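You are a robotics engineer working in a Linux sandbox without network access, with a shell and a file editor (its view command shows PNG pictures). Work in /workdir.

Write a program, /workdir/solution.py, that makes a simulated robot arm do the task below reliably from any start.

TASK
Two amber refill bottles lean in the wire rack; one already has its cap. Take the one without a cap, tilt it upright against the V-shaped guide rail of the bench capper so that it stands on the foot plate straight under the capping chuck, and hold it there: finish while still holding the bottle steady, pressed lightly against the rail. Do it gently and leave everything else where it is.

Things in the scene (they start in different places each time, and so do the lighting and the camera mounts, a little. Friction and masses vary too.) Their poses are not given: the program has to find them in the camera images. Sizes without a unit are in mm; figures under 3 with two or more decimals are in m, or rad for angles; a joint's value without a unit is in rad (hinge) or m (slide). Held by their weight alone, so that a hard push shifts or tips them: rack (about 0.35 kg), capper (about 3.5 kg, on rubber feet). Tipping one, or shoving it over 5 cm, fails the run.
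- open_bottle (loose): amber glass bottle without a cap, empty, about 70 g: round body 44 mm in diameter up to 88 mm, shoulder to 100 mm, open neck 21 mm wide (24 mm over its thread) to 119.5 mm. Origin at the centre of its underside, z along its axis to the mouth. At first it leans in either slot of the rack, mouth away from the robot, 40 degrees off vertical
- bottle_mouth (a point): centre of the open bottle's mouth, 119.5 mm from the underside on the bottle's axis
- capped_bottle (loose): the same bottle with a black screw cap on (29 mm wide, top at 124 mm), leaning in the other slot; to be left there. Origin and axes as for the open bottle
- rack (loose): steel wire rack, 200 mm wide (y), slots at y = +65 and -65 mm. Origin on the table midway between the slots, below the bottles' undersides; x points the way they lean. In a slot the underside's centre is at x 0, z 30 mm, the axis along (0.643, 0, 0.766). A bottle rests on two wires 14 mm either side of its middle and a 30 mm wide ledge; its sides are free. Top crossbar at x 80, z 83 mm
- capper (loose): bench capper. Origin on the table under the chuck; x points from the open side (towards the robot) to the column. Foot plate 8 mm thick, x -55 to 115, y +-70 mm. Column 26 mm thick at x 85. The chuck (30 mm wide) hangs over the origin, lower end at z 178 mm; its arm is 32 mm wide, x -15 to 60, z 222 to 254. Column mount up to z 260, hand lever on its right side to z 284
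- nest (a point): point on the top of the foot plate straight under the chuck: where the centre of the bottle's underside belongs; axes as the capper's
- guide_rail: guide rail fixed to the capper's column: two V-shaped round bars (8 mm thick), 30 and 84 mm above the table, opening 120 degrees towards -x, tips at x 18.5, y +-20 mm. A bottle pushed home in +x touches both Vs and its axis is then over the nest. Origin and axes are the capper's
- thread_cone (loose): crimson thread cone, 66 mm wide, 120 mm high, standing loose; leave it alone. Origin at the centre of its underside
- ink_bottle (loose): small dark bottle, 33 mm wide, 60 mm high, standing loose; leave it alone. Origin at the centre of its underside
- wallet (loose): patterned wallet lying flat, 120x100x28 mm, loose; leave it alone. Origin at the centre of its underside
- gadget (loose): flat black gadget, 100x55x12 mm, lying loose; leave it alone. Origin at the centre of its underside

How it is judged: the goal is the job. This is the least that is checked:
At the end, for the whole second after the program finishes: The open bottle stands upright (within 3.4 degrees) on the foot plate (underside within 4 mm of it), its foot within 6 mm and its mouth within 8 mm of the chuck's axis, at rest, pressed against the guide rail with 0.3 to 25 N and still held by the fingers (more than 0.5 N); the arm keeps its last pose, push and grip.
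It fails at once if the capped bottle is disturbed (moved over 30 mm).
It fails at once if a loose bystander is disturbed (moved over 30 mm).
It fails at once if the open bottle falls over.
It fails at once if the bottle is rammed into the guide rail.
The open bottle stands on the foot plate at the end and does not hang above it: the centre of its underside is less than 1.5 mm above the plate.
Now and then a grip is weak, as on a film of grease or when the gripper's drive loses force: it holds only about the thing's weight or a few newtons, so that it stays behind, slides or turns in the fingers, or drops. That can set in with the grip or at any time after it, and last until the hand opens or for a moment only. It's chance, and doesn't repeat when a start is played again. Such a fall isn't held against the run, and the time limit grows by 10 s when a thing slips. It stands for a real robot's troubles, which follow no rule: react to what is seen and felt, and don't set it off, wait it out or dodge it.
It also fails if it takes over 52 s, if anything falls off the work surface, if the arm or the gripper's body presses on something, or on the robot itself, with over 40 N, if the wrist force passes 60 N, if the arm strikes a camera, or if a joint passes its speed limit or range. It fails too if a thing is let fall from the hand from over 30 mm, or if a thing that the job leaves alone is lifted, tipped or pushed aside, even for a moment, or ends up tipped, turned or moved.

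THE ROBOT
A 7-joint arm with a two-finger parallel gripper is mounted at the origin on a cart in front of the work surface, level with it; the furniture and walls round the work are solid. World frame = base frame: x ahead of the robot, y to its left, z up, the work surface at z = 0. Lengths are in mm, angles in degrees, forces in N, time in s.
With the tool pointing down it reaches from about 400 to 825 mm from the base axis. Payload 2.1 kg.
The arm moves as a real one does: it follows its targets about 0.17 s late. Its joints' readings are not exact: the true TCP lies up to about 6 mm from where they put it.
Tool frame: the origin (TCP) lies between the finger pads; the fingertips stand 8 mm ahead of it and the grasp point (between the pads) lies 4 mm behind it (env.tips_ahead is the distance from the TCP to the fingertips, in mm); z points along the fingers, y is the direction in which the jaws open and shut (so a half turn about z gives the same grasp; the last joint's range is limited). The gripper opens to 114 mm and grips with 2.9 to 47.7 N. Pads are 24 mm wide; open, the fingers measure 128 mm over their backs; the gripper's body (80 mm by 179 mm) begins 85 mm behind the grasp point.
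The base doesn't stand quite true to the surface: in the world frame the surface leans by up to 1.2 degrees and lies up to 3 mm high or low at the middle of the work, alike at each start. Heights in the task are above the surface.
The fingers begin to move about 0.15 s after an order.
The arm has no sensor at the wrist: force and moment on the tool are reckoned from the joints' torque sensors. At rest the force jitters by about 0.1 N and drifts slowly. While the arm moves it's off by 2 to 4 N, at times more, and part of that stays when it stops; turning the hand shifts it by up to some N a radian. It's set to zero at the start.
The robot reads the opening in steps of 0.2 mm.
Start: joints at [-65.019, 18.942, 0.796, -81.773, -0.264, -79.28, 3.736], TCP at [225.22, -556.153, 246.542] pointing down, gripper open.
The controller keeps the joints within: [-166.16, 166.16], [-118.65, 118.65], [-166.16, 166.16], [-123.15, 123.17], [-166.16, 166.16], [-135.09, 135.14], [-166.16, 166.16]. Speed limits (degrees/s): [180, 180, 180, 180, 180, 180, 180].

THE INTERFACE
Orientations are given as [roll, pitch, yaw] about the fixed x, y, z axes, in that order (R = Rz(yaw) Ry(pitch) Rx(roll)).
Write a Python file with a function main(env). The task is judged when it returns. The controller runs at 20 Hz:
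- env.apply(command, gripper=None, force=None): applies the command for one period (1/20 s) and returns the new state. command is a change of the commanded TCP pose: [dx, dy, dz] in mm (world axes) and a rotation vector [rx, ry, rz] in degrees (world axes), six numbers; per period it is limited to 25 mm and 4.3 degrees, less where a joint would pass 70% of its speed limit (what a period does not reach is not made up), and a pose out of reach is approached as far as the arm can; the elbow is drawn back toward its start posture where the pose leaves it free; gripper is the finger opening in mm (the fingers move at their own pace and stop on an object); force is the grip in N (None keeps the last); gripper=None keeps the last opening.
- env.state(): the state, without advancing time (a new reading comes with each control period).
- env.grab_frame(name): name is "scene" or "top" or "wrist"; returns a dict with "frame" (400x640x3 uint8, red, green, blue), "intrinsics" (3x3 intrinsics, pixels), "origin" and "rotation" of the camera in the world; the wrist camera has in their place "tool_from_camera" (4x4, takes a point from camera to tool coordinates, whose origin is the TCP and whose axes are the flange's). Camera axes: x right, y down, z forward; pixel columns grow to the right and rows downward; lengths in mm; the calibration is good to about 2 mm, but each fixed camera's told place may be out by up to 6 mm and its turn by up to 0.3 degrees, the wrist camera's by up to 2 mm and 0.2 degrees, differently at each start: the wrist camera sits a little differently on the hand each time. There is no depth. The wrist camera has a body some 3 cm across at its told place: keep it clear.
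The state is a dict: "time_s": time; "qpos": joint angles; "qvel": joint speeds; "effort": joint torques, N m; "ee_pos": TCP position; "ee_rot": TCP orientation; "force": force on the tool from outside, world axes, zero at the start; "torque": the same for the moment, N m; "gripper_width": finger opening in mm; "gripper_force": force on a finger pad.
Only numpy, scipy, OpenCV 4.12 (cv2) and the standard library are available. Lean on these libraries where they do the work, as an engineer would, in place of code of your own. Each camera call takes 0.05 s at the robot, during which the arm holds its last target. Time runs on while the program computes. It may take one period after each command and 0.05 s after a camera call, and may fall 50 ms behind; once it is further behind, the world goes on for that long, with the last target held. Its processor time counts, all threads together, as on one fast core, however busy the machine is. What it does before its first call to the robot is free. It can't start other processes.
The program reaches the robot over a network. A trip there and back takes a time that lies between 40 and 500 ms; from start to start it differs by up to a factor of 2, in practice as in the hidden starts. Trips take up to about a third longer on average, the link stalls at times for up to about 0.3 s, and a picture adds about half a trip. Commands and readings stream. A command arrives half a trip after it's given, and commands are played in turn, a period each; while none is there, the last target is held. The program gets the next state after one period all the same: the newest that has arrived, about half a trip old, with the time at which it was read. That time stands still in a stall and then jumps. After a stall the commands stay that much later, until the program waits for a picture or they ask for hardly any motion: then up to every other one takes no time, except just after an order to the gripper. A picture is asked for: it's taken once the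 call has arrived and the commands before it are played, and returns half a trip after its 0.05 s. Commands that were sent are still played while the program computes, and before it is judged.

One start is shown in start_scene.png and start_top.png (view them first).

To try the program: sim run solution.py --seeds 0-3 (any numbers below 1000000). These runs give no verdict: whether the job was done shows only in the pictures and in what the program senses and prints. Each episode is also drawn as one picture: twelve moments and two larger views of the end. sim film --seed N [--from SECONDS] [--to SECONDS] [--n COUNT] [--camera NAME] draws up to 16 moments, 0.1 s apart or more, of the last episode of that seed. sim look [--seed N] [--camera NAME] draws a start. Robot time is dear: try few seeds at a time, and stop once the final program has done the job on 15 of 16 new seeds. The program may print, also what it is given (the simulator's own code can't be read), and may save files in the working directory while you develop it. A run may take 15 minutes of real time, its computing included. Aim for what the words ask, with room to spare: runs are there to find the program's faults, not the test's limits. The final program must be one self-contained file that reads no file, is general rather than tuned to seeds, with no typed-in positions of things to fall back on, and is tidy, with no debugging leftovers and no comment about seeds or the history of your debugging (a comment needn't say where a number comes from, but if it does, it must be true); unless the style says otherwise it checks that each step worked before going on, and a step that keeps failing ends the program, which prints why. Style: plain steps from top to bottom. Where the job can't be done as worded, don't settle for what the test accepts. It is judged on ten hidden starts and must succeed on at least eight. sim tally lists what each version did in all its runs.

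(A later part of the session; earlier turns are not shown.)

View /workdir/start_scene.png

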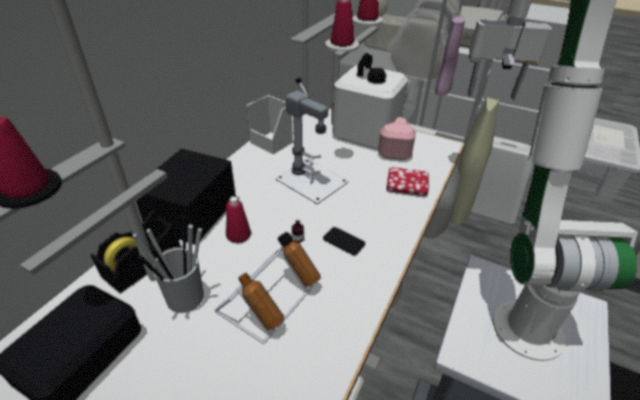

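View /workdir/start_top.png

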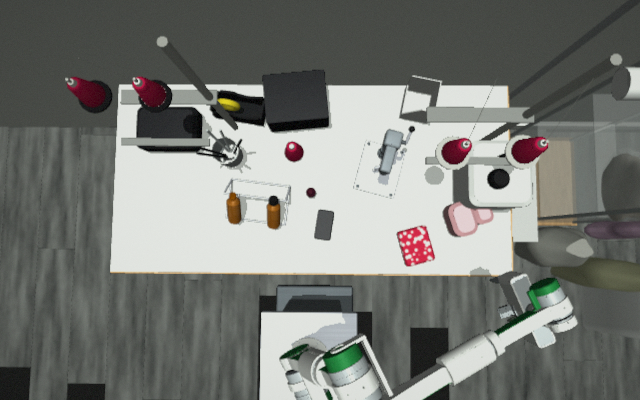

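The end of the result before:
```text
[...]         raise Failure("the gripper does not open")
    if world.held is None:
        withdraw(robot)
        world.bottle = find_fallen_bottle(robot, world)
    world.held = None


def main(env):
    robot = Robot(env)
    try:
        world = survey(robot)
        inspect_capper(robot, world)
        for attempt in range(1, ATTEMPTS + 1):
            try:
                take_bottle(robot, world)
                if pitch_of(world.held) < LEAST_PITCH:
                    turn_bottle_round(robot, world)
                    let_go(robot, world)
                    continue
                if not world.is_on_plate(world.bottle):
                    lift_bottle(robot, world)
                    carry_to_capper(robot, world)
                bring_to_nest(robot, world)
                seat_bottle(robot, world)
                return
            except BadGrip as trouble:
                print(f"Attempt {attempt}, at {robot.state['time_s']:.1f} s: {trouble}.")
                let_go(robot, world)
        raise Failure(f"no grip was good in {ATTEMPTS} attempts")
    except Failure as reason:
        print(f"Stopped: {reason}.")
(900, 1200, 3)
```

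```bash
cd /workdir && wc -l solution.py && sed -n 1,460p solution.py
```

```bash
cd /workdir && sed -n 460,1000p solution.py; sim tally
```

```text
923 solution.py
"""Take the open bottle from the rack and hold it upright against the capper's guide rail.

The steps are listed in main(), at the end. The fixed cameras give a first idea of where things
are; the wrist camera measures the bottle by its outline and the capper by the four screws in its
foot plate; the last millimetres are done by force. Lengths are in mm, angles in degrees, forces
in N. Poses are 4x4 matrices in the world frame unless a name or comment says otherwise.
"""
from dataclasses import dataclass
from itertools import combinations, permutations, product
from typing import NamedTuple

import cv2
import numpy as np
from scipy.optimize import least_squares
from scipy.signal import convolve
from scipy.spatial.transform import Rotation, Slerp

PERIOD = 0.05
X, Y, Z = np.eye(3)

# The arm: each joint's offset from the one before, its axis, and the range that plans may use.
JOINT_OFFSETS = [213.64 * Z, 66.44 * Y, 475.03 * Z, -67.32 * Y, 451.52 * Z, -36.06 * Y, 332.17 * Z]
JOINT_AXES = [Z, Y, Z, -Y, Z, -Y, Z]
JOINT_LOW = [-160, -110, -160, -120.5, -160, -131, -161]
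JOINT_HIGH = [160, 110, 160, -20, 160, -15, 161]

# The bottle as it looks, in convex parts of (height, radius): body, neck and thread.
BOTTLE_PARTS = [[(0, 20.6), (2, 21.6), (88, 21.6)], [(88, 10.3), (119.5, 10.3)], [(106, 11.4), (113, 11.4)],
                [(88, 21.6), (100, 10.3)]]
BOTTLE_WIDTH = 44.0
BOTTLE_MIDDLE = 52.0
MOUTH = 119.5

# The rack and the capper, each in its own frame. Boxes are (low corner, high corner).
RACK_LEAN = 40.0
RACK_SLOT_HEIGHT = 30.0
RACK_SLOT_GAP = 130.0
RACK_BOXES = [((60, -105, 0), (130, 105, 90))]
CAPPER_BOXES = [((-22, -24, 170), (110, 24, 265)), ((60, -55, 215), (135, 28, 290)),
                ((35, -28, 0), (105, 28, 265)), ((-57, -72, 0), (117, 72, 10))]
PLATE_TOP = 8.0
SCREWS = np.array([[-45, 58, 9], [-45, -58, 9], [105, 58, 9], [105, -58, 9]], float)
SCREW_RADIUS = 4.5
LEVER_KNOB = (119, -39, 275)

# The hand in the tool frame: open fingers, body, camera and wrist.
HAND_BOXES = [((-12, 37, -89), (12, 45, 8)), ((-12, -45, -89), (12, -37, 8)), ((-40, -90, -170), (40, 90, -89)),
              ((58, -39, -188), (92, -5, -153)), ((-45, -45, -280), (45, 45, -170)),
              ((-70, -70, -385), (70, 70, -280))]
# Furniture overhangs the far side of the bench: above this height the hand keeps within this radius.
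OVERHANG_HEIGHT, OVERHANG_RADIUS = 280.0, 670.0

OPENING = 74.0
EMPTY_WIDTH = 17.0
GRIP = 18.0
SPEED = 280.0
TURN_SPEEDS = np.array([52.0, 52.0, 78.0])
STANDOFF = 50.0
TRAVEL_HEIGHT = 200.0
PLATE_PUSH = 2.5
RAIL_PUSH = 4.0
ATTEMPTS = 5


class Failure(Exception):
    """The job cannot go on."""


class BadGrip(Exception):
    """The bottle has to be let go and taken afresh."""


# ---------------------------------------------------------------- geometry

def unit(vector):
    return vector / np.linalg.norm(vector)


def turn(axis, degrees):
    return cv2.Rodrigues(np.radians(degrees) * np.asarray(axis, float))[0]


def bearing(vector):
    return np.degrees(np.arctan2(vector[1], vector[0]))


def angle_between(a, b):
    return np.degrees(np.arctan2(np.linalg.norm(np.cross(a, b)), a @ b))


def across(axis):
    """Two unit vectors at right angles to the axis and to each other."""
    side = unit(np.cross(axis, X if abs(axis[2]) > 0.95 else Z))
    return np.array([side, np.cross(side, axis)])


def pose(position, rotation):
    result = np.eye(4)
    result[:3, :3], result[:3, 3] = rotation, position
    return result


def pose_from_rpy(position, rpy):
    return pose(position, Rotation.from_euler("xyz", rpy, degrees=True).as_matrix())


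def shifted(frame, offset):
    return pose(frame[:3, 3] + offset, frame[:3, :3])


def transform(frame, points):
    return np.asarray(points, float) @ frame[:3, :3].T + frame[:3, 3]


def difference(start, end):
    """The shift and the rotation vector, in world axes, that lead from one pose to another."""
    rotation = Rotation.from_matrix(end[:3, :3] @ start[:3, :3].T)
    return end[:3, 3] - start[:3, 3], rotation.as_rotvec(degrees=True)


class Bottle(NamedTuple):
    """A bottle's pose: the centre of its underside and the direction to its mouth."""
    foot: np.ndarray
    axis: np.ndarray

    def at(self, height):
        return self.foot + height * self.axis

    def moved(self, frame):
        return Bottle(transform(frame, self.foot), frame[:3, :3] @ self.axis)

    def seen_from(self, frame):
        return self.moved(np.linalg.inv(frame))

    def is_near(self, other, mm, degrees):
        gap = np.linalg.norm(self.at(BOTTLE_MIDDLE) - other.at(BOTTLE_MIDDLE))
        return gap < mm and angle_between(self.axis, other.axis) < degrees


# ---------------------------------------------------------------- the arm

def forward(joints):
    frame = np.eye(4)
    for offset, axis, angle in zip(JOINT_OFFSETS, JOINT_AXES, joints):
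        frame = frame @ pose(offset, turn(axis, angle))
    return frame @ pose(np.zeros(3), turn(Z, 180))


def joints_for(hand):
    """The joint angles, elbow up, that give this hand pose, whatever their range."""
    def joints(arm):
        forearm = turn(Z, arm[0]) @ turn(Y, arm[1] - arm[2])
        wrist = Rotation.from_matrix(forearm.T @ hand[:3, :3] @ turn(Z, 180)).as_euler("ZYZ", degrees=True)
        return np.r_[arm[0], arm[1], 0, arm[2], wrist * [1, -1, 1]]

    start = [bearing(transform(hand, -JOINT_OFFSETS[-1])), 20, -100]
    fit = least_squares(lambda arm: forward(joints(arm))[:3, 3] - hand[:3, 3], start, max_nfev=12, xtol=1e-4)
    return joints(fit.x)


def is_reachable(hand):
    joints = joints_for(hand)
    in_range = np.all((JOINT_LOW < joints) & (joints < JOINT_HIGH))
    return in_range and np.linalg.norm(forward(joints)[:3, 3] - hand[:3, 3]) < 1


def sweep(start, goal):
    """Poses on the way from start to goal along which all joints turn evenly."""
    return [forward(joints) for joints in np.linspace(joints_for(start), joints_for(goal), 9)[1:-1]] + [goal]


class Robot:
    """Streams poses to the arm and keeps its newest state."""

    # Averaging a path over one period of the arm's ringing keeps it from being excited.
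    SMOOTHING = np.convolve(np.ones(13) / 13, np.ones(5) / 5)

    def __init__(self, env):
        self.env = env
        self.state = env.state()
        self.target = self.hand

    @property
    def hand(self):
        return pose_from_rpy(self.state["ee_pos"], self.state["ee_rot"])

    def step_to(self, target, **gripper):
        self.state = self.env.apply(np.concatenate(difference(self.target, target)), **gripper)
        self.target = target

    def set_gripper(self, width):
        self.step_to(self.target, gripper=width, force=GRIP)

    def wait(self, seconds):
        states = []
        for _ in range(round(seconds / PERIOD)):
            self.step_to(self.target)
            states.append(self.state)
        return states

    def wait_for(self, condition, seconds):
        for _ in range(round(seconds / PERIOD)):
            if condition(self.state):
                return True
            self.step_to(self.target)
        return False

    def mean_force(self, seconds):
        return np.mean([state["force"] for state in self.wait(seconds)], axis=0)

    def move(self, *goals):
        """Go through the poses with rounded corners and come to rest at the last."""
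        poses = np.array([self.target, *goals])
        legs = [difference(start, end) for start, end in zip(poses, poses[1:])]
        durations = [max(np.linalg.norm(shift) / SPEED, np.linalg.norm(rotation / TURN_SPEEDS), 1e-3)
                     for shift, rotation in legs]
        times = np.r_[0, np.cumsum(durations)]
        ticks = np.linspace(0, times[-1], int(times[-1] / PERIOD) + 2)
        ticks = np.pad(ticks, len(self.SMOOTHING) - 1, mode="edge")[1:]
        positions = np.column_stack([np.interp(ticks, times, coordinate) for coordinate in poses[:, :3, 3].T])
        rotations = Slerp(times, Rotation.from_matrix(poses[:, :3, :3]))(ticks).as_matrix()
        positions = convolve(positions, self.SMOOTHING[:, None], "valid")
        rotations = Rotation.from_matrix(convolve(rotations, self.SMOOTHING[:, None, None], "valid"))
        for position, rotation in zip(positions, rotations.as_matrix()):
            self.step_to(pose(position, rotation))
        self.settle()

    def settle(self):
        """Wait until the hand is still; the next move then starts from where it really is."""
        states = self.wait(0.4)
        for _ in range(25):
            recent = states[-5:]
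            fresh = recent[-1]["time_s"] - recent[0]["time_s"] > 3 * PERIOD
            if fresh and np.ptp([state["ee_pos"] for state in recent], axis=0).max() < 0.6:
                break
            states += self.wait(PERIOD)
        self.target = self.hand

    def press(self, directions, pushes, zero, speed, travel=7.0):
        """Creep along each direction until it meets its push; False if that takes too much travel.

        The hand never backs up: the play in the joints would make it hunt."""
        directions, start = np.array(directions), self.target[:3, 3]
        while np.max(directions @ (self.target[:3, 3] - start)) < travel:
            shortfall = 1 + directions @ (self.state["force"] - zero) / pushes
            if np.all(shortfall <= 0):
                return True
            speeds = np.where(shortfall > 0, speed * np.clip(shortfall, 0.4, 1), 0)
            read_at = self.state["time_s"]
            self.step_to(shifted(self.target, PERIOD * speeds @ directions))
            self.wait_for(lambda state: state["time_s"] > read_at, 1.0)
        return False

    def hold_still(self, seconds):
        """Pass time in camera calls: any command, even an empty one, may move the elbow and alter a push."""
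        until = self.state["time_s"] + seconds
        while self.state["time_s"] < until:
            self.env.grab_frame("wrist")
            self.state = self.env.state()

    def look(self, camera):
        picture = self.env.grab_frame(camera)
        self.state = self.env.state()
        return View(picture, self.hand)


# ---------------------------------------------------------------- seeing

class View:
    """A picture, scaled so that the white bench is 1, with its camera's geometry."""

    def __init__(self, picture, hand):
        self.hand = hand
        self.intrinsics = np.asarray(picture["intrinsics"], float)
        if "tool_from_camera" in picture:
            self.camera = hand @ picture["tool_from_camera"]
        else:
            self.camera = pose_from_rpy(picture["origin"], picture["rotation"])
        image = picture["frame"].astype(np.float32)
        sample = image[::8, ::8].reshape(-1, 3)
        whiteness = sample.min(axis=1)
        self.image = image / np.median(sample[whiteness >= np.percentile(whiteness, 85)], axis=0)
        self.grey = cv2.cvtColor(self.image, cv2.COLOR_RGB2GRAY)

    def project(self, points):
        rays = (points - self.camera[:3, 3]) @ self.camera[:3, :3] @ self.intrinsics.T
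        return rays[..., :2] / np.maximum(rays[..., 2:], 1.0)

    def pixels_per_mm(self, point):
        return self.intrinsics[0, 0] / max((point - self.camera[:3, 3]) @ self.camera[:3, 2], 50.0)

    def at_height(self, pixel, height):
        ray = self.camera[:3, :3] @ np.linalg.solve(self.intrinsics, [*pixel, 1.0])
        return self.camera[:3, 3] + ray * (height - self.camera[2, 3]) / ray[2]

    def sample(self, image, points):
        pixels = self.project(np.atleast_2d(points)).astype(np.float32)
        return cv2.remap(image, pixels[None], None, cv2.INTER_LINEAR)[0]


def stoutness(outline):
    return cv2.contourArea(outline) / (cv2.arcLength(outline, True) + 1)


def amber_outlines(view, saturation=0.28):
    """The outlines of amber things, stoutest first, drawn where their colour has faded to half."""
    red, green, blue = cv2.split(cv2.GaussianBlur(view.image, (0, 0), 0.7))
    warmth = red - blue
    hue_fits = (green - blue > 0.17 * warmth) & (green - blue < 0.68 * warmth)
    core = (hue_fits & (warmth > saturation * red) & (warmth > 0.04)).astype(np.uint8)
    core = cv2.morphologyEx(core, cv2.MORPH_OPEN, np.ones((3, 3), np.uint8))
    level = cv2.dilate(warmth * core, np.ones((5, 5), np.uint8))
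    mask = (hue_fits & (level > 0) & (warmth > 0.5 * level)).astype(np.uint8)
    outlines, _ = cv2.findContours(mask, cv2.RETR_EXTERNAL, cv2.CHAIN_APPROX_NONE)
    return sorted((outline for outline in outlines if stoutness(outline) > 2.4), key=stoutness, reverse=True)


def centre_of(outline):
    moments = cv2.moments(outline)
    return np.array([moments["m10"], moments["m01"]]) / moments["m00"]


def depth_inside(view, outline, point):
    """How many pixels inside the outline the point is seen; negative if outside."""
    return cv2.pointPolygonTest(outline, tuple(map(float, view.project(point))), True)


def silhouette(view, bottle):
    """The bottle's parts in the picture, as convex polygons."""
    angles = np.linspace(0, 2 * np.pi, 32, endpoint=False)
    ring = np.column_stack([np.cos(angles), np.sin(angles)]) @ across(bottle.axis)
    parts = [view.project(np.vstack([bottle.at(height) + radius * ring for height, radius in part]))
             for part in BOTTLE_PARTS]
    return [part[cv2.convexHull(part.astype(np.float32), returnPoints=False)[:, 0]] for part in parts]


def distance_outside(pixels, polygons):
    distances = []
    for polygon in polygons:
        edges = np.roll(polygon, -1, axis=0) - polygon
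        normals = edges[:, ::-1] * [1, -1] / (np.linalg.norm(edges, axis=1)[:, None] + 1e-9)
        distances.append((pixels @ normals.T - (polygon * normals).sum(axis=1)).max(axis=1))
    return np.min(distances, axis=0)


def fit_bottle(view, outline, guess, spread_mm, spread_degrees):
    """The pose near the guess that best explains the outline, and the share of the outline it explains."""
    pixels = outline[::max(1, len(outline) // 150), 0].astype(float)
    tilts = across(guess.axis)

    def bottle(change):
        axis = unit(guess.axis + np.radians(change[3:]) @ tilts)
        return Bottle(guess.at(BOTTLE_MIDDLE) + change[:3] - BOTTLE_MIDDLE * axis, axis)

    def misfit(change):
        # An outline runs through pixels that lie just inside the true edge.
        return distance_outside(pixels, silhouette(view, bottle(change))) + 0.75

    def residuals(change, tolerance):
        error = misfit(change)
        capped = np.sign(error) * tolerance * np.sqrt(np.log1p((error / tolerance) ** 2))
        return np.r_[0.3 * capped, change[:3] / spread_mm, change[3:] / spread_degrees]

    change = np.full(5, 1.0)
    for tolerance in (10.0, 0.8):
        change = least_squares(residuals, change, args=(tolerance,), max_nfev=15, ftol=1e-3, xtol=1e-3).x
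    return bottle(change), np.mean(np.abs(misfit(change)) < 1.5)


def measure_bottle(view, guesses, spread_mm, spread_degrees):
    """The open bottle's pose, fitted from the guesses; None if no fit is convincing.

    Glare can pale the bottle and lamps can tint the shadows, so several saturations are tried."""
    best, best_share = None, 0.65
    for saturation in (0.25, 0.36, 0.16):
        outlines = amber_outlines(view, saturation)
        for guess in guesses if outlines else []:
            outline = max(outlines, key=lambda found: depth_inside(view, found, guess.at(BOTTLE_MIDDLE)))
            bottle, share = fit_bottle(view, outline, guess, spread_mm, spread_degrees)
            if share > best_share and depth_inside(view, outline, bottle.at(MOUTH - 4)) > 0:
                best, best_share = bottle, share
            if best_share > 0.9:
                return best
    return best


def find_rack(top):
    """The rack's pose, the open bottle and the capped bottle, from the top picture."""
    lean = turn(Y, RACK_LEAN) @ Z
    middle = RACK_SLOT_HEIGHT * Z + BOTTLE_MIDDLE * lean
    centres = [top.at_height(centre_of(outline), middle[2]) for outline in amber_outlines(top)]
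    pairs = [(a, b) for a, b in permutations(centres, 2)
             if a[1] > b[1] and abs(np.linalg.norm(a - b) - RACK_SLOT_GAP) < 15]
    if len(pairs) != 1:
        return None
    left, right = pairs[0]
    rotation = turn(Z, bearing(left - right) - 90)
    rack = pose((left + right) / 2 - rotation @ middle, rotation)
    bottles = [Bottle(np.array([0, side * RACK_SLOT_GAP / 2, RACK_SLOT_HEIGHT]), lean).moved(rack) for side in (1, -1)]
    warmth = cv2.blur(top.image[..., 0] - top.image[..., 2], (3, 3))
    capped, uncapped = sorted(bottles, key=lambda bottle: top.sample(warmth, bottle.at(MOUTH - 6))[0])
    return rack, uncapped, capped


def find_capper(top):
    """The capper's pose from the top picture: dots spaced like its screws, its blue-grey head, its knob."""
    grey = cv2.GaussianBlur(top.grey, (0, 0), 0.6)
    background = cv2.morphologyEx(grey, cv2.MORPH_CLOSE, np.ones((7, 7), np.uint8))
    _, _, stats, centres = cv2.connectedComponentsWithStats((grey < 0.82 * background - 0.01).astype(np.uint8))
    small = (stats[:, 2:4].max(axis=1) <= 7) & (stats[:, 4] >= 2)
    dots = np.array([top.at_height(centre, SCREWS[0, 2]) for centre in centres[small]]).reshape(-1, 3)
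    gaps = np.linalg.norm(dots[:, None] - dots, axis=2)
    head = [(x, 0, 254) for x in range(0, 100, 10)]
    plate = list(product((-40, -20, 0, 30, 60), (-45, 45), [PLATE_TOP]))
    blueness = cv2.blur(top.image, (3, 3)) @ np.float32([-1, 0.5, 0.5])
    best, best_score = None, 5.5
    for first, second in combinations(SCREWS, 2):
        for a, b in np.argwhere(np.abs(gaps - np.linalg.norm(second - first)) < 6):
            rotation = turn(Z, bearing(dots[b] - dots[a]) - bearing(second - first))
            capper = pose((dots[a] + dots[b] - rotation @ (first + second)) / 2, rotation)
            if capper[:3, 0] @ capper[:3, 3] < 0:
                continue
            misses = np.linalg.norm(transform(capper, SCREWS)[:, None] - dots, axis=2).min(axis=1)
            score = (np.sum(np.exp(-(misses / 6) ** 2))
                     + 2 * np.mean(top.sample(blueness, transform(capper, head)) > 0.015)
                     + 2 * (1 - top.sample(grey, transform(capper, LEVER_KNOB))[0])
                     + np.mean(top.sample(top.grey, transform(capper, plate)) > 0.6))
            if score > best_score:
                best, best_score = capper, score
    return best


def find_screw(view, expected, reach):
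    """The centre of the dark disc nearest to where a screw is expected; None if there is none in reach."""
    scale = view.pixels_per_mm(expected)
    radius, pixel = SCREW_RADIUS * scale, view.project(expected)
    half = int(reach * scale + 2 * radius)
    middle = np.round(pixel)
    grey = cv2.GaussianBlur(cv2.getRectSubPix(view.grey, (2 * half + 1,) * 2, tuple(middle)), (0, 0), 0.7)
    disc = cv2.getStructuringElement(cv2.MORPH_ELLIPSE, (2 * int(1.4 * radius) + 1,) * 2)
    background = cv2.morphologyEx(grey, cv2.MORPH_CLOSE, disc)
    darkest = cv2.erode(cv2.blur(grey, (3, 3)), disc)
    mask = ((grey < 0.8 * background) & (grey < (darkest + background) / 2)).astype(np.uint8)
    mask = cv2.morphologyEx(mask, cv2.MORPH_OPEN, np.ones((3, 3), np.uint8))
    _, _, stats, centres = cv2.connectedComponentsWithStats(mask)
    centres = centres + middle - half
    areas, misses = stats[:, 4] / (np.pi * radius ** 2), np.linalg.norm(centres - pixel, axis=1)
    fitting = (areas > 0.5) & (areas < 1.4) & (stats[:, 2:4].max(axis=1) < 2.6 * radius) & (misses < reach * scale)
    return centres[fitting][np.argmin(misses[fitting])] if fitting.any() else None


def measure_capper(view, guess, spread_mm, spread_degrees, screws_needed):
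    """The capper's pose, fitted to as many screws as agree; None if too few do."""
    pixels = [find_screw(view, screw, 3 * spread_mm + 3) for screw in transform(guess, SCREWS)]
    found = [i for i, pixel in enumerate(pixels) if pixel is not None]

    def capper(change):
        return pose(guess[:3, 3] + change[:3], turn(change[3:], 1) @ guess[:3, :3])

    def residuals(change, used):
```

```text
    def residuals(change, used):
        error = view.project(transform(capper(change), SCREWS[used])) - [pixels[i] for i in used]
        return np.r_[error.ravel() / 0.25, change[:3] / spread_mm, change[3:] / spread_degrees]

    for count in range(len(found), screws_needed - 1, -1):
        fits = [least_squares(residuals, np.zeros(6), args=(list(used),)) for used in combinations(found, count)]
        fit = min(fits, key=lambda result: result.cost)
        if fit.cost < 7:
            return capper(fit.x)
    return None


# ---------------------------------------------------------------- planning

def hold(pitch, height):
    """The bottle in the tool frame, held this far above its foot by a hand that points down by
    this pitch when the bottle stands upright."""
    axis = turn(Y, pitch) @ X
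    return Bottle(-2 * Z - height * axis, axis)


def pitch_of(held):
    return 90 - angle_between(held.axis, -Z)


# This hold puts the fingers between the two V bars and keeps hand and camera clear of the chuck.
NEST_HOLD = hold(50, 45.5)
# These take a fallen bottle more nearly from above, and still allow it to be stood up.
STEEP_HOLDS = [hold(30, 55), hold(14, 65)]
# These take it from straight above, either way round; it can then only be laid down again.
CROSS_HOLDS = [hold(0, BOTTLE_MIDDLE), hold(180, BOTTLE_MIDDLE)]
# The pitches between which the hand can stand a bottle on the foot plate.
LEAST_PITCH, MOST_PITCH = 8, 58


@dataclass
class World:
    """What is known of the scene."""
    rack: np.ndarray
    capper: np.ndarray
    slot: Bottle            # where the open bottle leans at first
    capped: Bottle
    clutter: list           # each fixed camera's view, with a mask of what is dark or coloured in it
    bottle: Bottle          # where the open bottle last rested
    held: Bottle = None     # the bottle in the tool frame, while the fingers are shut on it

    def upright(self, x, y, height):
        """A bottle standing at x, y in the capper's frame, its foot this far above the foot plate."""
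        return Bottle(np.array([x, y, PLATE_TOP + height]), Z).moved(self.capper)

    def is_in_slot(self):
        return self.bottle.is_near(self.slot, 12, 10)

    def is_on_plate(self, bottle, mm=6, degrees=8):
        local = bottle.seen_from(self.capper)
        x, y, z = local.foot
        return -50 < x < 10 and abs(y) < 60 and z < PLATE_TOP + mm and angle_between(local.axis, Z) < degrees

    def is_clear(self, points):
        """Whether the points keep off the rack, the capper, the furniture and what both cameras see as clutter."""
        for frame, boxes in ((self.rack, RACK_BOXES), (self.capper, CAPPER_BOXES)):
            local = transform(np.linalg.inv(frame), points)
            if any(np.all((low < local) & (local < high), axis=1).any() for low, high in boxes):
                return False
        if np.any((points[:, 2] > OVERHANG_HEIGHT) & (np.linalg.norm(points[:, :2], axis=1) > OVERHANG_RADIUS)):
            return False
        cluttered = np.all([view.sample(mask, points) for view, mask in self.clutter], axis=0)
        return points[:, 2].min() > 0 and not np.any(cluttered & (points[:, 2] < 140))

    def is_clear_way(self, hands):
        return all(self.is_clear(transform(hand, HAND_POINTS)) for hand in hands)

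    def has_room_for(self, bottle):
        floor = np.array(box_points((-30, -30, 0), (30, 30, 0)))
        return self.is_clear(np.vstack([floor + [*bottle.at(height)[:2], 10] for height in (15, 55, 95)]))


def box_points(low, high):
    return list(product(*[np.linspace(a, b, int((b - a) / 18) + 2) for a, b in zip(low, high)]))


HAND_POINTS = np.vstack([box_points(*box) for box in HAND_BOXES])


def hand_at(held, bottle, jaws):
    """The hand pose that brings the held bottle to this pose, with the jaws opening along this direction."""
    rotation = Rotation.align_vectors([bottle.axis, jaws], [held.axis, Y], weights=[np.inf, 1])[0].as_matrix()
    return pose(bottle.foot - rotation @ held.foot, rotation)


def backed_off(hand):
    return shifted(hand, -STANDOFF * hand[:3, 2])


def withdrawn(hand):
    """The hand backed off if it is low enough to be round the bottle."""
    return backed_off(hand) if hand[2, 3] < 110 else hand


def overhead(hand):
    """The pose at travelling height from which the hand comes down to this one."""
    return shifted(backed_off(hand), (TRAVEL_HEIGHT - backed_off(hand)[2, 3]) * Z)


def reachable_hands(held, bottle, backing_off):
    """The reachable hand poses that bring the held bottle to this pose, best first.

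    A leaning or lying bottle is held from above. An upright one is held from one side, since the
    elbow cannot bend far enough for the hand to come straight from the base."""
    if bottle.axis[2] < 0.95:
        approaches = [-Z]
    else:
        swings = [*range(22, 50, 3), *range(50, 111, 10), *range(-40, -111, -10)]
        approaches = [turn(Z, bearing(bottle.foot) + swing) @ X for swing in swings]
    side = np.sign(held.axis[0])
    hands = (hand_at(held, bottle, side * np.cross(approach, bottle.axis)) for approach in approaches)
    return (hand for hand in hands if is_reachable(hand) and (not backing_off or is_reachable(backed_off(hand))))


def plan_hand(held, bottle, backing_off=False):
    hand = next(reachable_hands(held, bottle, backing_off), None)
    if hand is None:
        raise Failure("the capper is out of reach")
    return hand


def plan_free_hand(world, held, bottle):
    """The best hand pose for this bottle pose that is clear of other things and can be backed out of, or None."""
    hands = reachable_hands(held, bottle, backing_off=True)
    return next((hand for hand in hands if world.is_clear_way([hand, backed_off(hand)])), None)


def choose_grasp(world, start):
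    """The hold to take the bottle with, the hand pose that gives it, and the way from start to just before it."""
    if world.is_in_slot():
        grasp = hand_at(NEST_HOLD, world.bottle, np.cross(-Z, world.bottle.axis))
        # Coming in low from the near side keeps the camera under the furniture behind the rack.
        near_side = shifted(backed_off(grasp), 45 * Z - 45 * world.rack[:3, 0])
        return NEST_HOLD, grasp, [*sweep(start, near_side), backed_off(grasp)]
    if world.is_on_plate(world.bottle):
        grasp = plan_hand(NEST_HOLD, world.bottle, backing_off=True)
        return NEST_HOLD, grasp, sweep(start, backed_off(grasp))
    for held in [NEST_HOLD, *STEEP_HOLDS, *CROSS_HOLDS]:
        grasp = plan_free_hand(world, held, world.bottle)
        if grasp is not None:
            way = [*sweep(start, overhead(grasp)), backed_off(grasp)]
            if world.is_clear_way(way):
                return held, grasp, way
    raise Failure("the bottle lies where the hand cannot get at it")


def choose_lying_place(world):
    """The hand pose that lays the held bottle on free bench, turned so that the nest's hold can be had."""
    here = world.bottle.seen_from(world.capper).at(BOTTLE_MIDDLE)[:2]
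    spots = sorted([here, *product((-130, -170), (-90, -45, 0, 45, 90))], key=lambda spot: np.linalg.norm(spot - here))
    for spot, heading in product(spots, (-90, 90, -65, 65, -115, 115)):
        axis = turn(Z, heading) @ X
        bottle = Bottle(np.r_[spot, BOTTLE_WIDTH / 2 + 3] - BOTTLE_MIDDLE * axis, axis).moved(world.capper)
        if world.has_room_for(bottle) and plan_free_hand(world, NEST_HOLD, bottle) is not None:
            hand = plan_free_hand(world, world.held, bottle)
            if hand is not None:
                return hand
    raise Failure("there is no free place to turn the bottle round")


def pointing(position, heading, pitch):
    return pose(position, turn(Z, heading) @ turn(Y, pitch - 90) @ turn(X, 180))


# ---------------------------------------------------------------- the steps

def survey(robot):
    """Find the rack, the bottles, the capper and the clutter with the fixed cameras."""
    for _ in range(3):
        top = robot.look("top")
        in_rack, capper = find_rack(top), find_capper(top)
        if in_rack is not None and capper is not None:
            break
    else:
        raise Failure(f"the top camera does not show the {'capper' if capper is None else 'two bottles'}")
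    rack, bottle, capped = in_rack
    clutter = []
    for view in (top, robot.look("scene")):
        mask = ((view.image.min(axis=2) < 0.38) | (np.ptp(view.image, axis=2) > 0.22)).astype(np.uint8)
        for part in silhouette(view, bottle):
            cv2.fillConvexPoly(mask, part.astype(np.int32), 0)
        mask = cv2.morphologyEx(mask, cv2.MORPH_OPEN, np.ones((3, 3), np.uint8))
        clutter.append((view, cv2.dilate(mask, np.ones((3, 3), np.uint8))))
    return World(rack=rack, capper=capper, slot=bottle, capped=capped, clutter=clutter, bottle=bottle)


def inspect_capper(robot, world):
    """Measure the capper from close by, while the hand is empty and hides nothing."""
    for position in ((-95, -25, 160), (-100, 0, 180), (-95, -50, 150)):
        hand = pointing(transform(world.capper, position), bearing(world.capper[:3, 3]) + 12, 66)
        robot.move(*sweep(robot.target, hand))
        capper = measure_capper(robot.look("wrist"), world.capper, 8.0, np.array([1, 1, 3]), 3)
        if capper is not None:
            world.capper = capper
            robot.set_gripper(OPENING)
            return
    raise Failure("the screws of the capper's foot plate cannot be made out")


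def withdraw(robot):
    goal = withdrawn(robot.target)
    if goal is not robot.target:
        robot.move(goal)


def take_bottle(robot, world):
    """Centre the open fingers on the bottle and shut them."""
    held, grasp, way = choose_grasp(world, withdrawn(robot.target))
    distance, angle = np.linalg.norm(difference(robot.target, grasp), axis=1)
    if distance > 30 or angle > 12:
        withdraw(robot)
        robot.move(*way)
    for _ in range(4):
        view = robot.look("wrist")
        bottle = measure_bottle(view, [world.bottle], 10.0, 4.0)
        if bottle is None or not bottle.is_near(world.bottle, 30, 15):
            raise BadGrip("the bottle is not where it was expected")
        if world.is_in_slot():
            world.slot = bottle
        world.bottle = bottle
        grasp = hand_at(held, bottle, grasp[:3, 1])
        error = np.abs(bottle.seen_from(view.hand).at(BOTTLE_MIDDLE) - held.at(BOTTLE_MIDDLE))
        if np.all(error < [2.0, 1.5, 2.5]):
            break
        robot.move(grasp)
    if np.any(error > 3):
        raise BadGrip("the fingers do not centre on the bottle")

    robot.set_gripper(10)
    robot.wait_for(lambda state: state["gripper_force"] > 0.8 * GRIP, 1.3)
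    robot.wait(0.2)
    world.held = bottle.seen_from(view.hand)
    check_grip(robot, world, tolerance=6)


def see_held(robot, expected):
    """A wrist picture, and from it the bottle in the tool frame; None for that if the fingers are empty."""
    for _ in range(3):
        view = robot.look("wrist")
        if robot.state["gripper_width"] < EMPTY_WIDTH:
            return view, None
        guesses = [Bottle(expected.at(-slide), expected.axis).moved(view.hand) for slide in (0, 25, 50)]
        bottle = measure_bottle(view, guesses, 15.0, 15.0)
        if bottle is not None:
            held = bottle.seen_from(view.hand)
            nearest_to_pads = held.at(np.clip(-held.foot @ held.axis, 0, MOUTH))
            if np.linalg.norm(nearest_to_pads) < 30:
                return view, held
    if robot.state["gripper_force"] > 0.1:
        raise Failure("the bottle in the fingers cannot be made out")
    return view, None


def check_grip(robot, world, tolerance=2.5):
    """Check that the bottle is still gripped as it was, renew its pose in the hand and return the view."""
    view, held = see_held(robot, world.held)
    if held is None:
        raise BadGrip("the fingers are empty")
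    if abs(robot.state["gripper_width"] - BOTTLE_WIDTH) > 3:
        raise BadGrip("the fingers are not on the bottle's body")
    if robot.state["gripper_force"] < 0.5 * GRIP:
        raise BadGrip("the gripper has lost force")
    if not held.is_near(world.held, tolerance, tolerance):
        raise BadGrip("the bottle has moved in the fingers")
    world.held = held
    return view


def check_grip_and_capper(robot, world):
    """Check the grip and renew the capper's pose from the same picture; return the bottle in the capper's frame."""
    view = check_grip(robot, world)
    capper = measure_capper(view, world.capper, 2.0, 0.3, 2)
    if capper is not None:
        world.capper = capper
    return world.held.moved(view.hand).seen_from(world.capper)


def lift_bottle(robot, world):
    """Raise the bottle a little and see that it comes along."""
    robot.move(shifted(robot.target, 12 * Z))
    check_grip(robot, world)


def carry_to_capper(robot, world):
    """Bring the bottle upright in front of the capper, passing on the near side of the rack."""
    goal = plan_hand(world.held, world.upright(-82, 0, 85))
    if world.is_in_slot():
        raised = shifted(robot.target, 65 * Z - 45 * world.rack[:3, 0])
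        to_rack_end = -140 - transform(np.linalg.inv(world.rack), raised[:3, 3])[1]
        past_rack = shifted(raised, to_rack_end * world.rack[:3, 1])
        way = [shifted(robot.target, 25 * Z), raised, past_rack, *sweep(past_rack, goal)]
    else:
        raised = overhead(robot.target)
        way = [backed_off(robot.target), raised, *sweep(raised, shifted(goal, 30 * Z)), goal]
        if not world.is_clear_way(way[2:-2]):
            raise Failure("there is no clear way from here to the capper")
    robot.move(*way)
    check_grip_and_capper(robot, world)


def bring_to_nest(robot, world):
    """Bring the bottle under the chuck, just short of the plate and the rail."""
    if not world.held.is_near(NEST_HOLD, 5, 4):
        raise BadGrip("held like this, the hand does not fit at the rail")
    if not world.held.moved(robot.hand).is_near(world.upright(0, 0, 0), 8, 3):
        robot.move(plan_hand(world.held, world.upright(-22, 0, 20)))
        check_grip_and_capper(robot, world)
    for _ in range(3):
        goal = world.upright(-3, 0, 3)
        robot.move(plan_hand(world.held, goal))
        bottle = check_grip_and_capper(robot, world).moved(world.capper)
        error = (bottle.foot - goal.foot) @ world.capper[:3, :3]
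        if np.all(np.abs(error) < [1.8, 1.0, 1.8]) and angle_between(bottle.axis, goal.axis) < 1:
            return
    if not bottle.is_near(goal, 2.5, 1.5):
        raise BadGrip("the bottle does not line up with the rail")


def seat_bottle(robot, world):
    """Ease the bottle onto the plate and into the rail, and check by eye and by force that it stays there."""
    directions = np.array([-world.capper[:3, 2], world.capper[:3, 0]])
    zero = robot.mean_force(0.25)
    for extra in (0, 1.5, 3):
        if not robot.press(directions, np.array([PLATE_PUSH, RAIL_PUSH]) + extra, zero, speed=1.6):
            raise BadGrip("the plate and the rail are not both felt")
        robot.hold_still(0.6)
        bottle = check_grip_and_capper(robot, world)
        on_plate, on_rail = directions @ (zero - robot.state["force"])
        x, y, height = bottle.foot - PLATE_TOP * Z
        tilt = angle_between(bottle.axis, Z)
        summary = (f"foot at x {x:.1f}, y {y:.1f}, z {height:.1f} mm from the nest, tilt {tilt:.1f} degrees, "
                   f"{on_rail:.1f} N on the rail, {on_plate:.1f} N on the plate")
        if -1.2 < x < 2.5 and abs(y) < 2.5 and height < 0.8 and tilt < 2 and 3 < on_rail < 15 and on_plate > 1.5:
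            print(f"Done, holding the bottle against the rail: {summary}.")
            return
    raise BadGrip(f"the bottle does not seat: {summary}")


def touch_down(robot, world):
    """Lower the bottle until it is felt to rest or, with a grip too weak for that, must be resting."""
    robot.press([-world.capper[:3, 2]], [PLATE_PUSH], robot.mean_force(0.25), speed=3.2)
    world.bottle = world.held.moved(robot.hand)


def turn_bottle_round(robot, world):
    """Lay the bottle down again so that it can be taken in a useful way."""
    hand = choose_lying_place(world)
    way = sweep(shifted(robot.target, 90 * Z), shifted(hand, 90 * Z))
    if not world.is_clear_way(way):
        raise Failure("there is no room to turn the bottle round")
    robot.move(shifted(robot.target, 90 * Z), *way, hand)
    touch_down(robot, world)


def put_down(robot, world):
    """Put the held bottle back if it has hardly left its place, and else stand it up at the capper."""
    bottle = world.held.moved(robot.hand)
    if bottle.is_near(world.bottle, 2, 3) or world.is_on_plate(bottle, mm=2.5, degrees=3):
        return
    if bottle.is_near(world.bottle, 16, 30) and not world.is_on_plate(world.bottle):
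        robot.move(hand_at(world.held, world.bottle, robot.target[:3, 1]))
        return
    x = np.clip(bottle.seen_from(world.capper).foot[0], -34, -3)
    if pitch_of(world.held) < LEAST_PITCH:
        raise Failure("the bottle has turned too far in the fingers to be stood up")
    if pitch_of(world.held) < MOST_PITCH:
        hand = plan_hand(world.held, world.upright(x, 0, 3), backing_off=True)
    else:
        spots = [world.upright(-130, y, 3 - PLATE_TOP) for y in (0, -60, 60)]
        hands = (plan_free_hand(world, world.held, spot) for spot in spots if world.has_room_for(spot))
        hand = next((hand for hand in hands if hand is not None), None)
        if hand is None:
            raise Failure("there is no free place to stand the bottle up")
    robot.move(*sweep(robot.target, shifted(hand, (robot.target[2, 3] - hand[2, 3]) / 2 * Z)), hand)
    touch_down(robot, world)


def spot_fallen_bottle(robot, world):
    """Roughly where a fixed camera sees amber that is not the capped bottle; None if neither does."""
    for camera in ("top", "scene"):
        view = robot.look(camera)
        outlines = [outline for outline in amber_outlines(view)
                    if depth_inside(view, outline, world.capped.at(BOTTLE_MIDDLE)) < -3]
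        for outline in outlines:
            spot = view.at_height(centre_of(outline), 30)
            if spot[0] > 0 and 300 < np.linalg.norm(spot) < 850:
                return spot
    return None


def find_fallen_bottle(robot, world):
    """Look down on the bottle from above and measure it once it has come to rest."""
    spot, last = world.capper[:3, 3], None
    for _ in range(6):
        if last is None:
            seen = spot_fallen_bottle(robot, world)
            spot = turn(Z, -25) @ spot if seen is None else seen
            radius = np.clip(np.linalg.norm(spot[:2]) - 30, 430, np.linalg.norm(world.capper[:2, 3]) - 140)
            position = turn(Z, bearing(spot)) @ [radius, 0, TRAVEL_HEIGHT]
            robot.move(*sweep(robot.target, pointing(position, bearing(spot), 90)))
        view = robot.look("wrist")
        outlines = [outline for outline in amber_outlines(view)
                    if depth_inside(view, outline, world.capped.at(BOTTLE_MIDDLE)) < 0]
        if not outlines:
            last = None
            continue
        centre = centre_of(outlines[0])
        if last is not None and np.linalg.norm(centre - last) < 2:
            guesses = [Bottle(view.at_height(centre, height) - BOTTLE_MIDDLE * axis, axis) for height, axis in
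                       [(22, turn(Z, heading) @ X) for heading in range(0, 360, 60)] + [(55, Z), (70, world.slot.axis)]]
            bottle = measure_bottle(view, guesses, 20.0, 30.0)
            if bottle is not None:
                # From above, a standing bottle's tilt cannot be told well.
                return Bottle(bottle.at(BOTTLE_MIDDLE) - BOTTLE_MIDDLE * Z, Z) if bottle.axis[2] > 0.93 else bottle
        last = centre
        robot.wait(0.3)
    raise Failure("the fallen bottle cannot be found at rest")


def let_go(robot, world):
    """Put the bottle down if it is still between the fingers, open them, and find out where it is."""
    if world.held is not None:
        _, world.held = see_held(robot, world.held)
    if world.held is not None:
        put_down(robot, world)
        world.bottle = world.held.moved(robot.hand)
    robot.set_gripper(OPENING)
    if not robot.wait_for(lambda state: state["gripper_width"] > OPENING - 5, 3.0):
        raise Failure("the gripper does not open")
    if world.held is None:
        withdraw(robot)
        world.bottle = find_fallen_bottle(robot, world)
    world.held = None


def main(env):
    robot = Robot(env)
    try:
        world = survey(robot)
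        inspect_capper(robot, world)
        for attempt in range(1, ATTEMPTS + 1):
            try:
                take_bottle(robot, world)
                if pitch_of(world.held) < LEAST_PITCH:
                    turn_bottle_round(robot, world)
                    let_go(robot, world)
                    continue
                if not world.is_on_plate(world.bottle):
                    lift_bottle(robot, world)
                    carry_to_capper(robot, world)
                bring_to_nest(robot, world)
                seat_bottle(robot, world)
                return
            except BadGrip as trouble:
                print(f"Attempt {attempt}, at {robot.state['time_s']:.1f} s: {trouble}.")
                let_go(robot, world)
        raise Failure(f"no grip was good in {ATTEMPTS} attempts")
    except Failure as reason:
        print(f"Stopped: {reason}.")
versions 1-5: 12 runs
version 6, dev/f_drop.py: 1 runs, on seeds 8; peak wrist force 1 N, highest fall 52 mm, largest shift of a thing to be left alone 26 mm
version 7, dev/f_slide.py: 1 runs, on seeds 9; peak wrist force 1 N, highest fall 54 mm, largest shift of a thing to be left alone 0 mm
version 8, dev/f_stay.py: 1 runs, on seeds 10; peak wrist force 6 N, highest fall 0 mm, largest shift of a thing to be left alone 1 mm
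version 9, dev/f_drop.py: 1 runs, on seeds 11; peak wrist force 1 N, highest fall 64 mm, largest shift of a thing to be left alone 0 mm
version 10, dev/f_slide.py: 1 runs, on seeds 9; peak wrist force 7 N, highest fall 0 mm, largest shift of a thing to be left alone 0 mm
version 11, dev/f_low.py: 1 runs, on seeds 12; peak wrist force 8 N, highest fall 0 mm, largest shift of a thing to be left alone 0 mm
version 12, dev/f_drop2.py: 1 runs, on seeds 14; peak wrist force 12 N, highest fall 52 mm, largest shift of a thing to be left alone 0 mm
version 13, dev/f_slide.py: 1 runs, on seeds 13; peak wrist force 8 N, highest fall 0 mm, largest shift of a thing to be left alone 0 mm
version 14, dev/f_drop.py: 1 runs, on seeds 11; peak wrist force 2 N, highest fall 64 mm, largest shift of a thing to be left alone 0 mm
version 15, dev/f_drop2.py: 1 runs, on seeds 14; peak wrist force 13 N, highest fall 70 mm, largest shift of a thing to be left alone 0 mm
version 16, dev/f_drop.py: 1 runs, on seeds 11; peak wrist force 4 N, highest fall 47 mm, largest shift of a thing to be left alone 0 mm
version 17, dev/f_slide.py: 1 runs, on seeds 15; peak wrist force 7 N, highest fall 0 mm, largest shift of a thing to be left alone 0 mm
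The program as it stands hasn't run.
```

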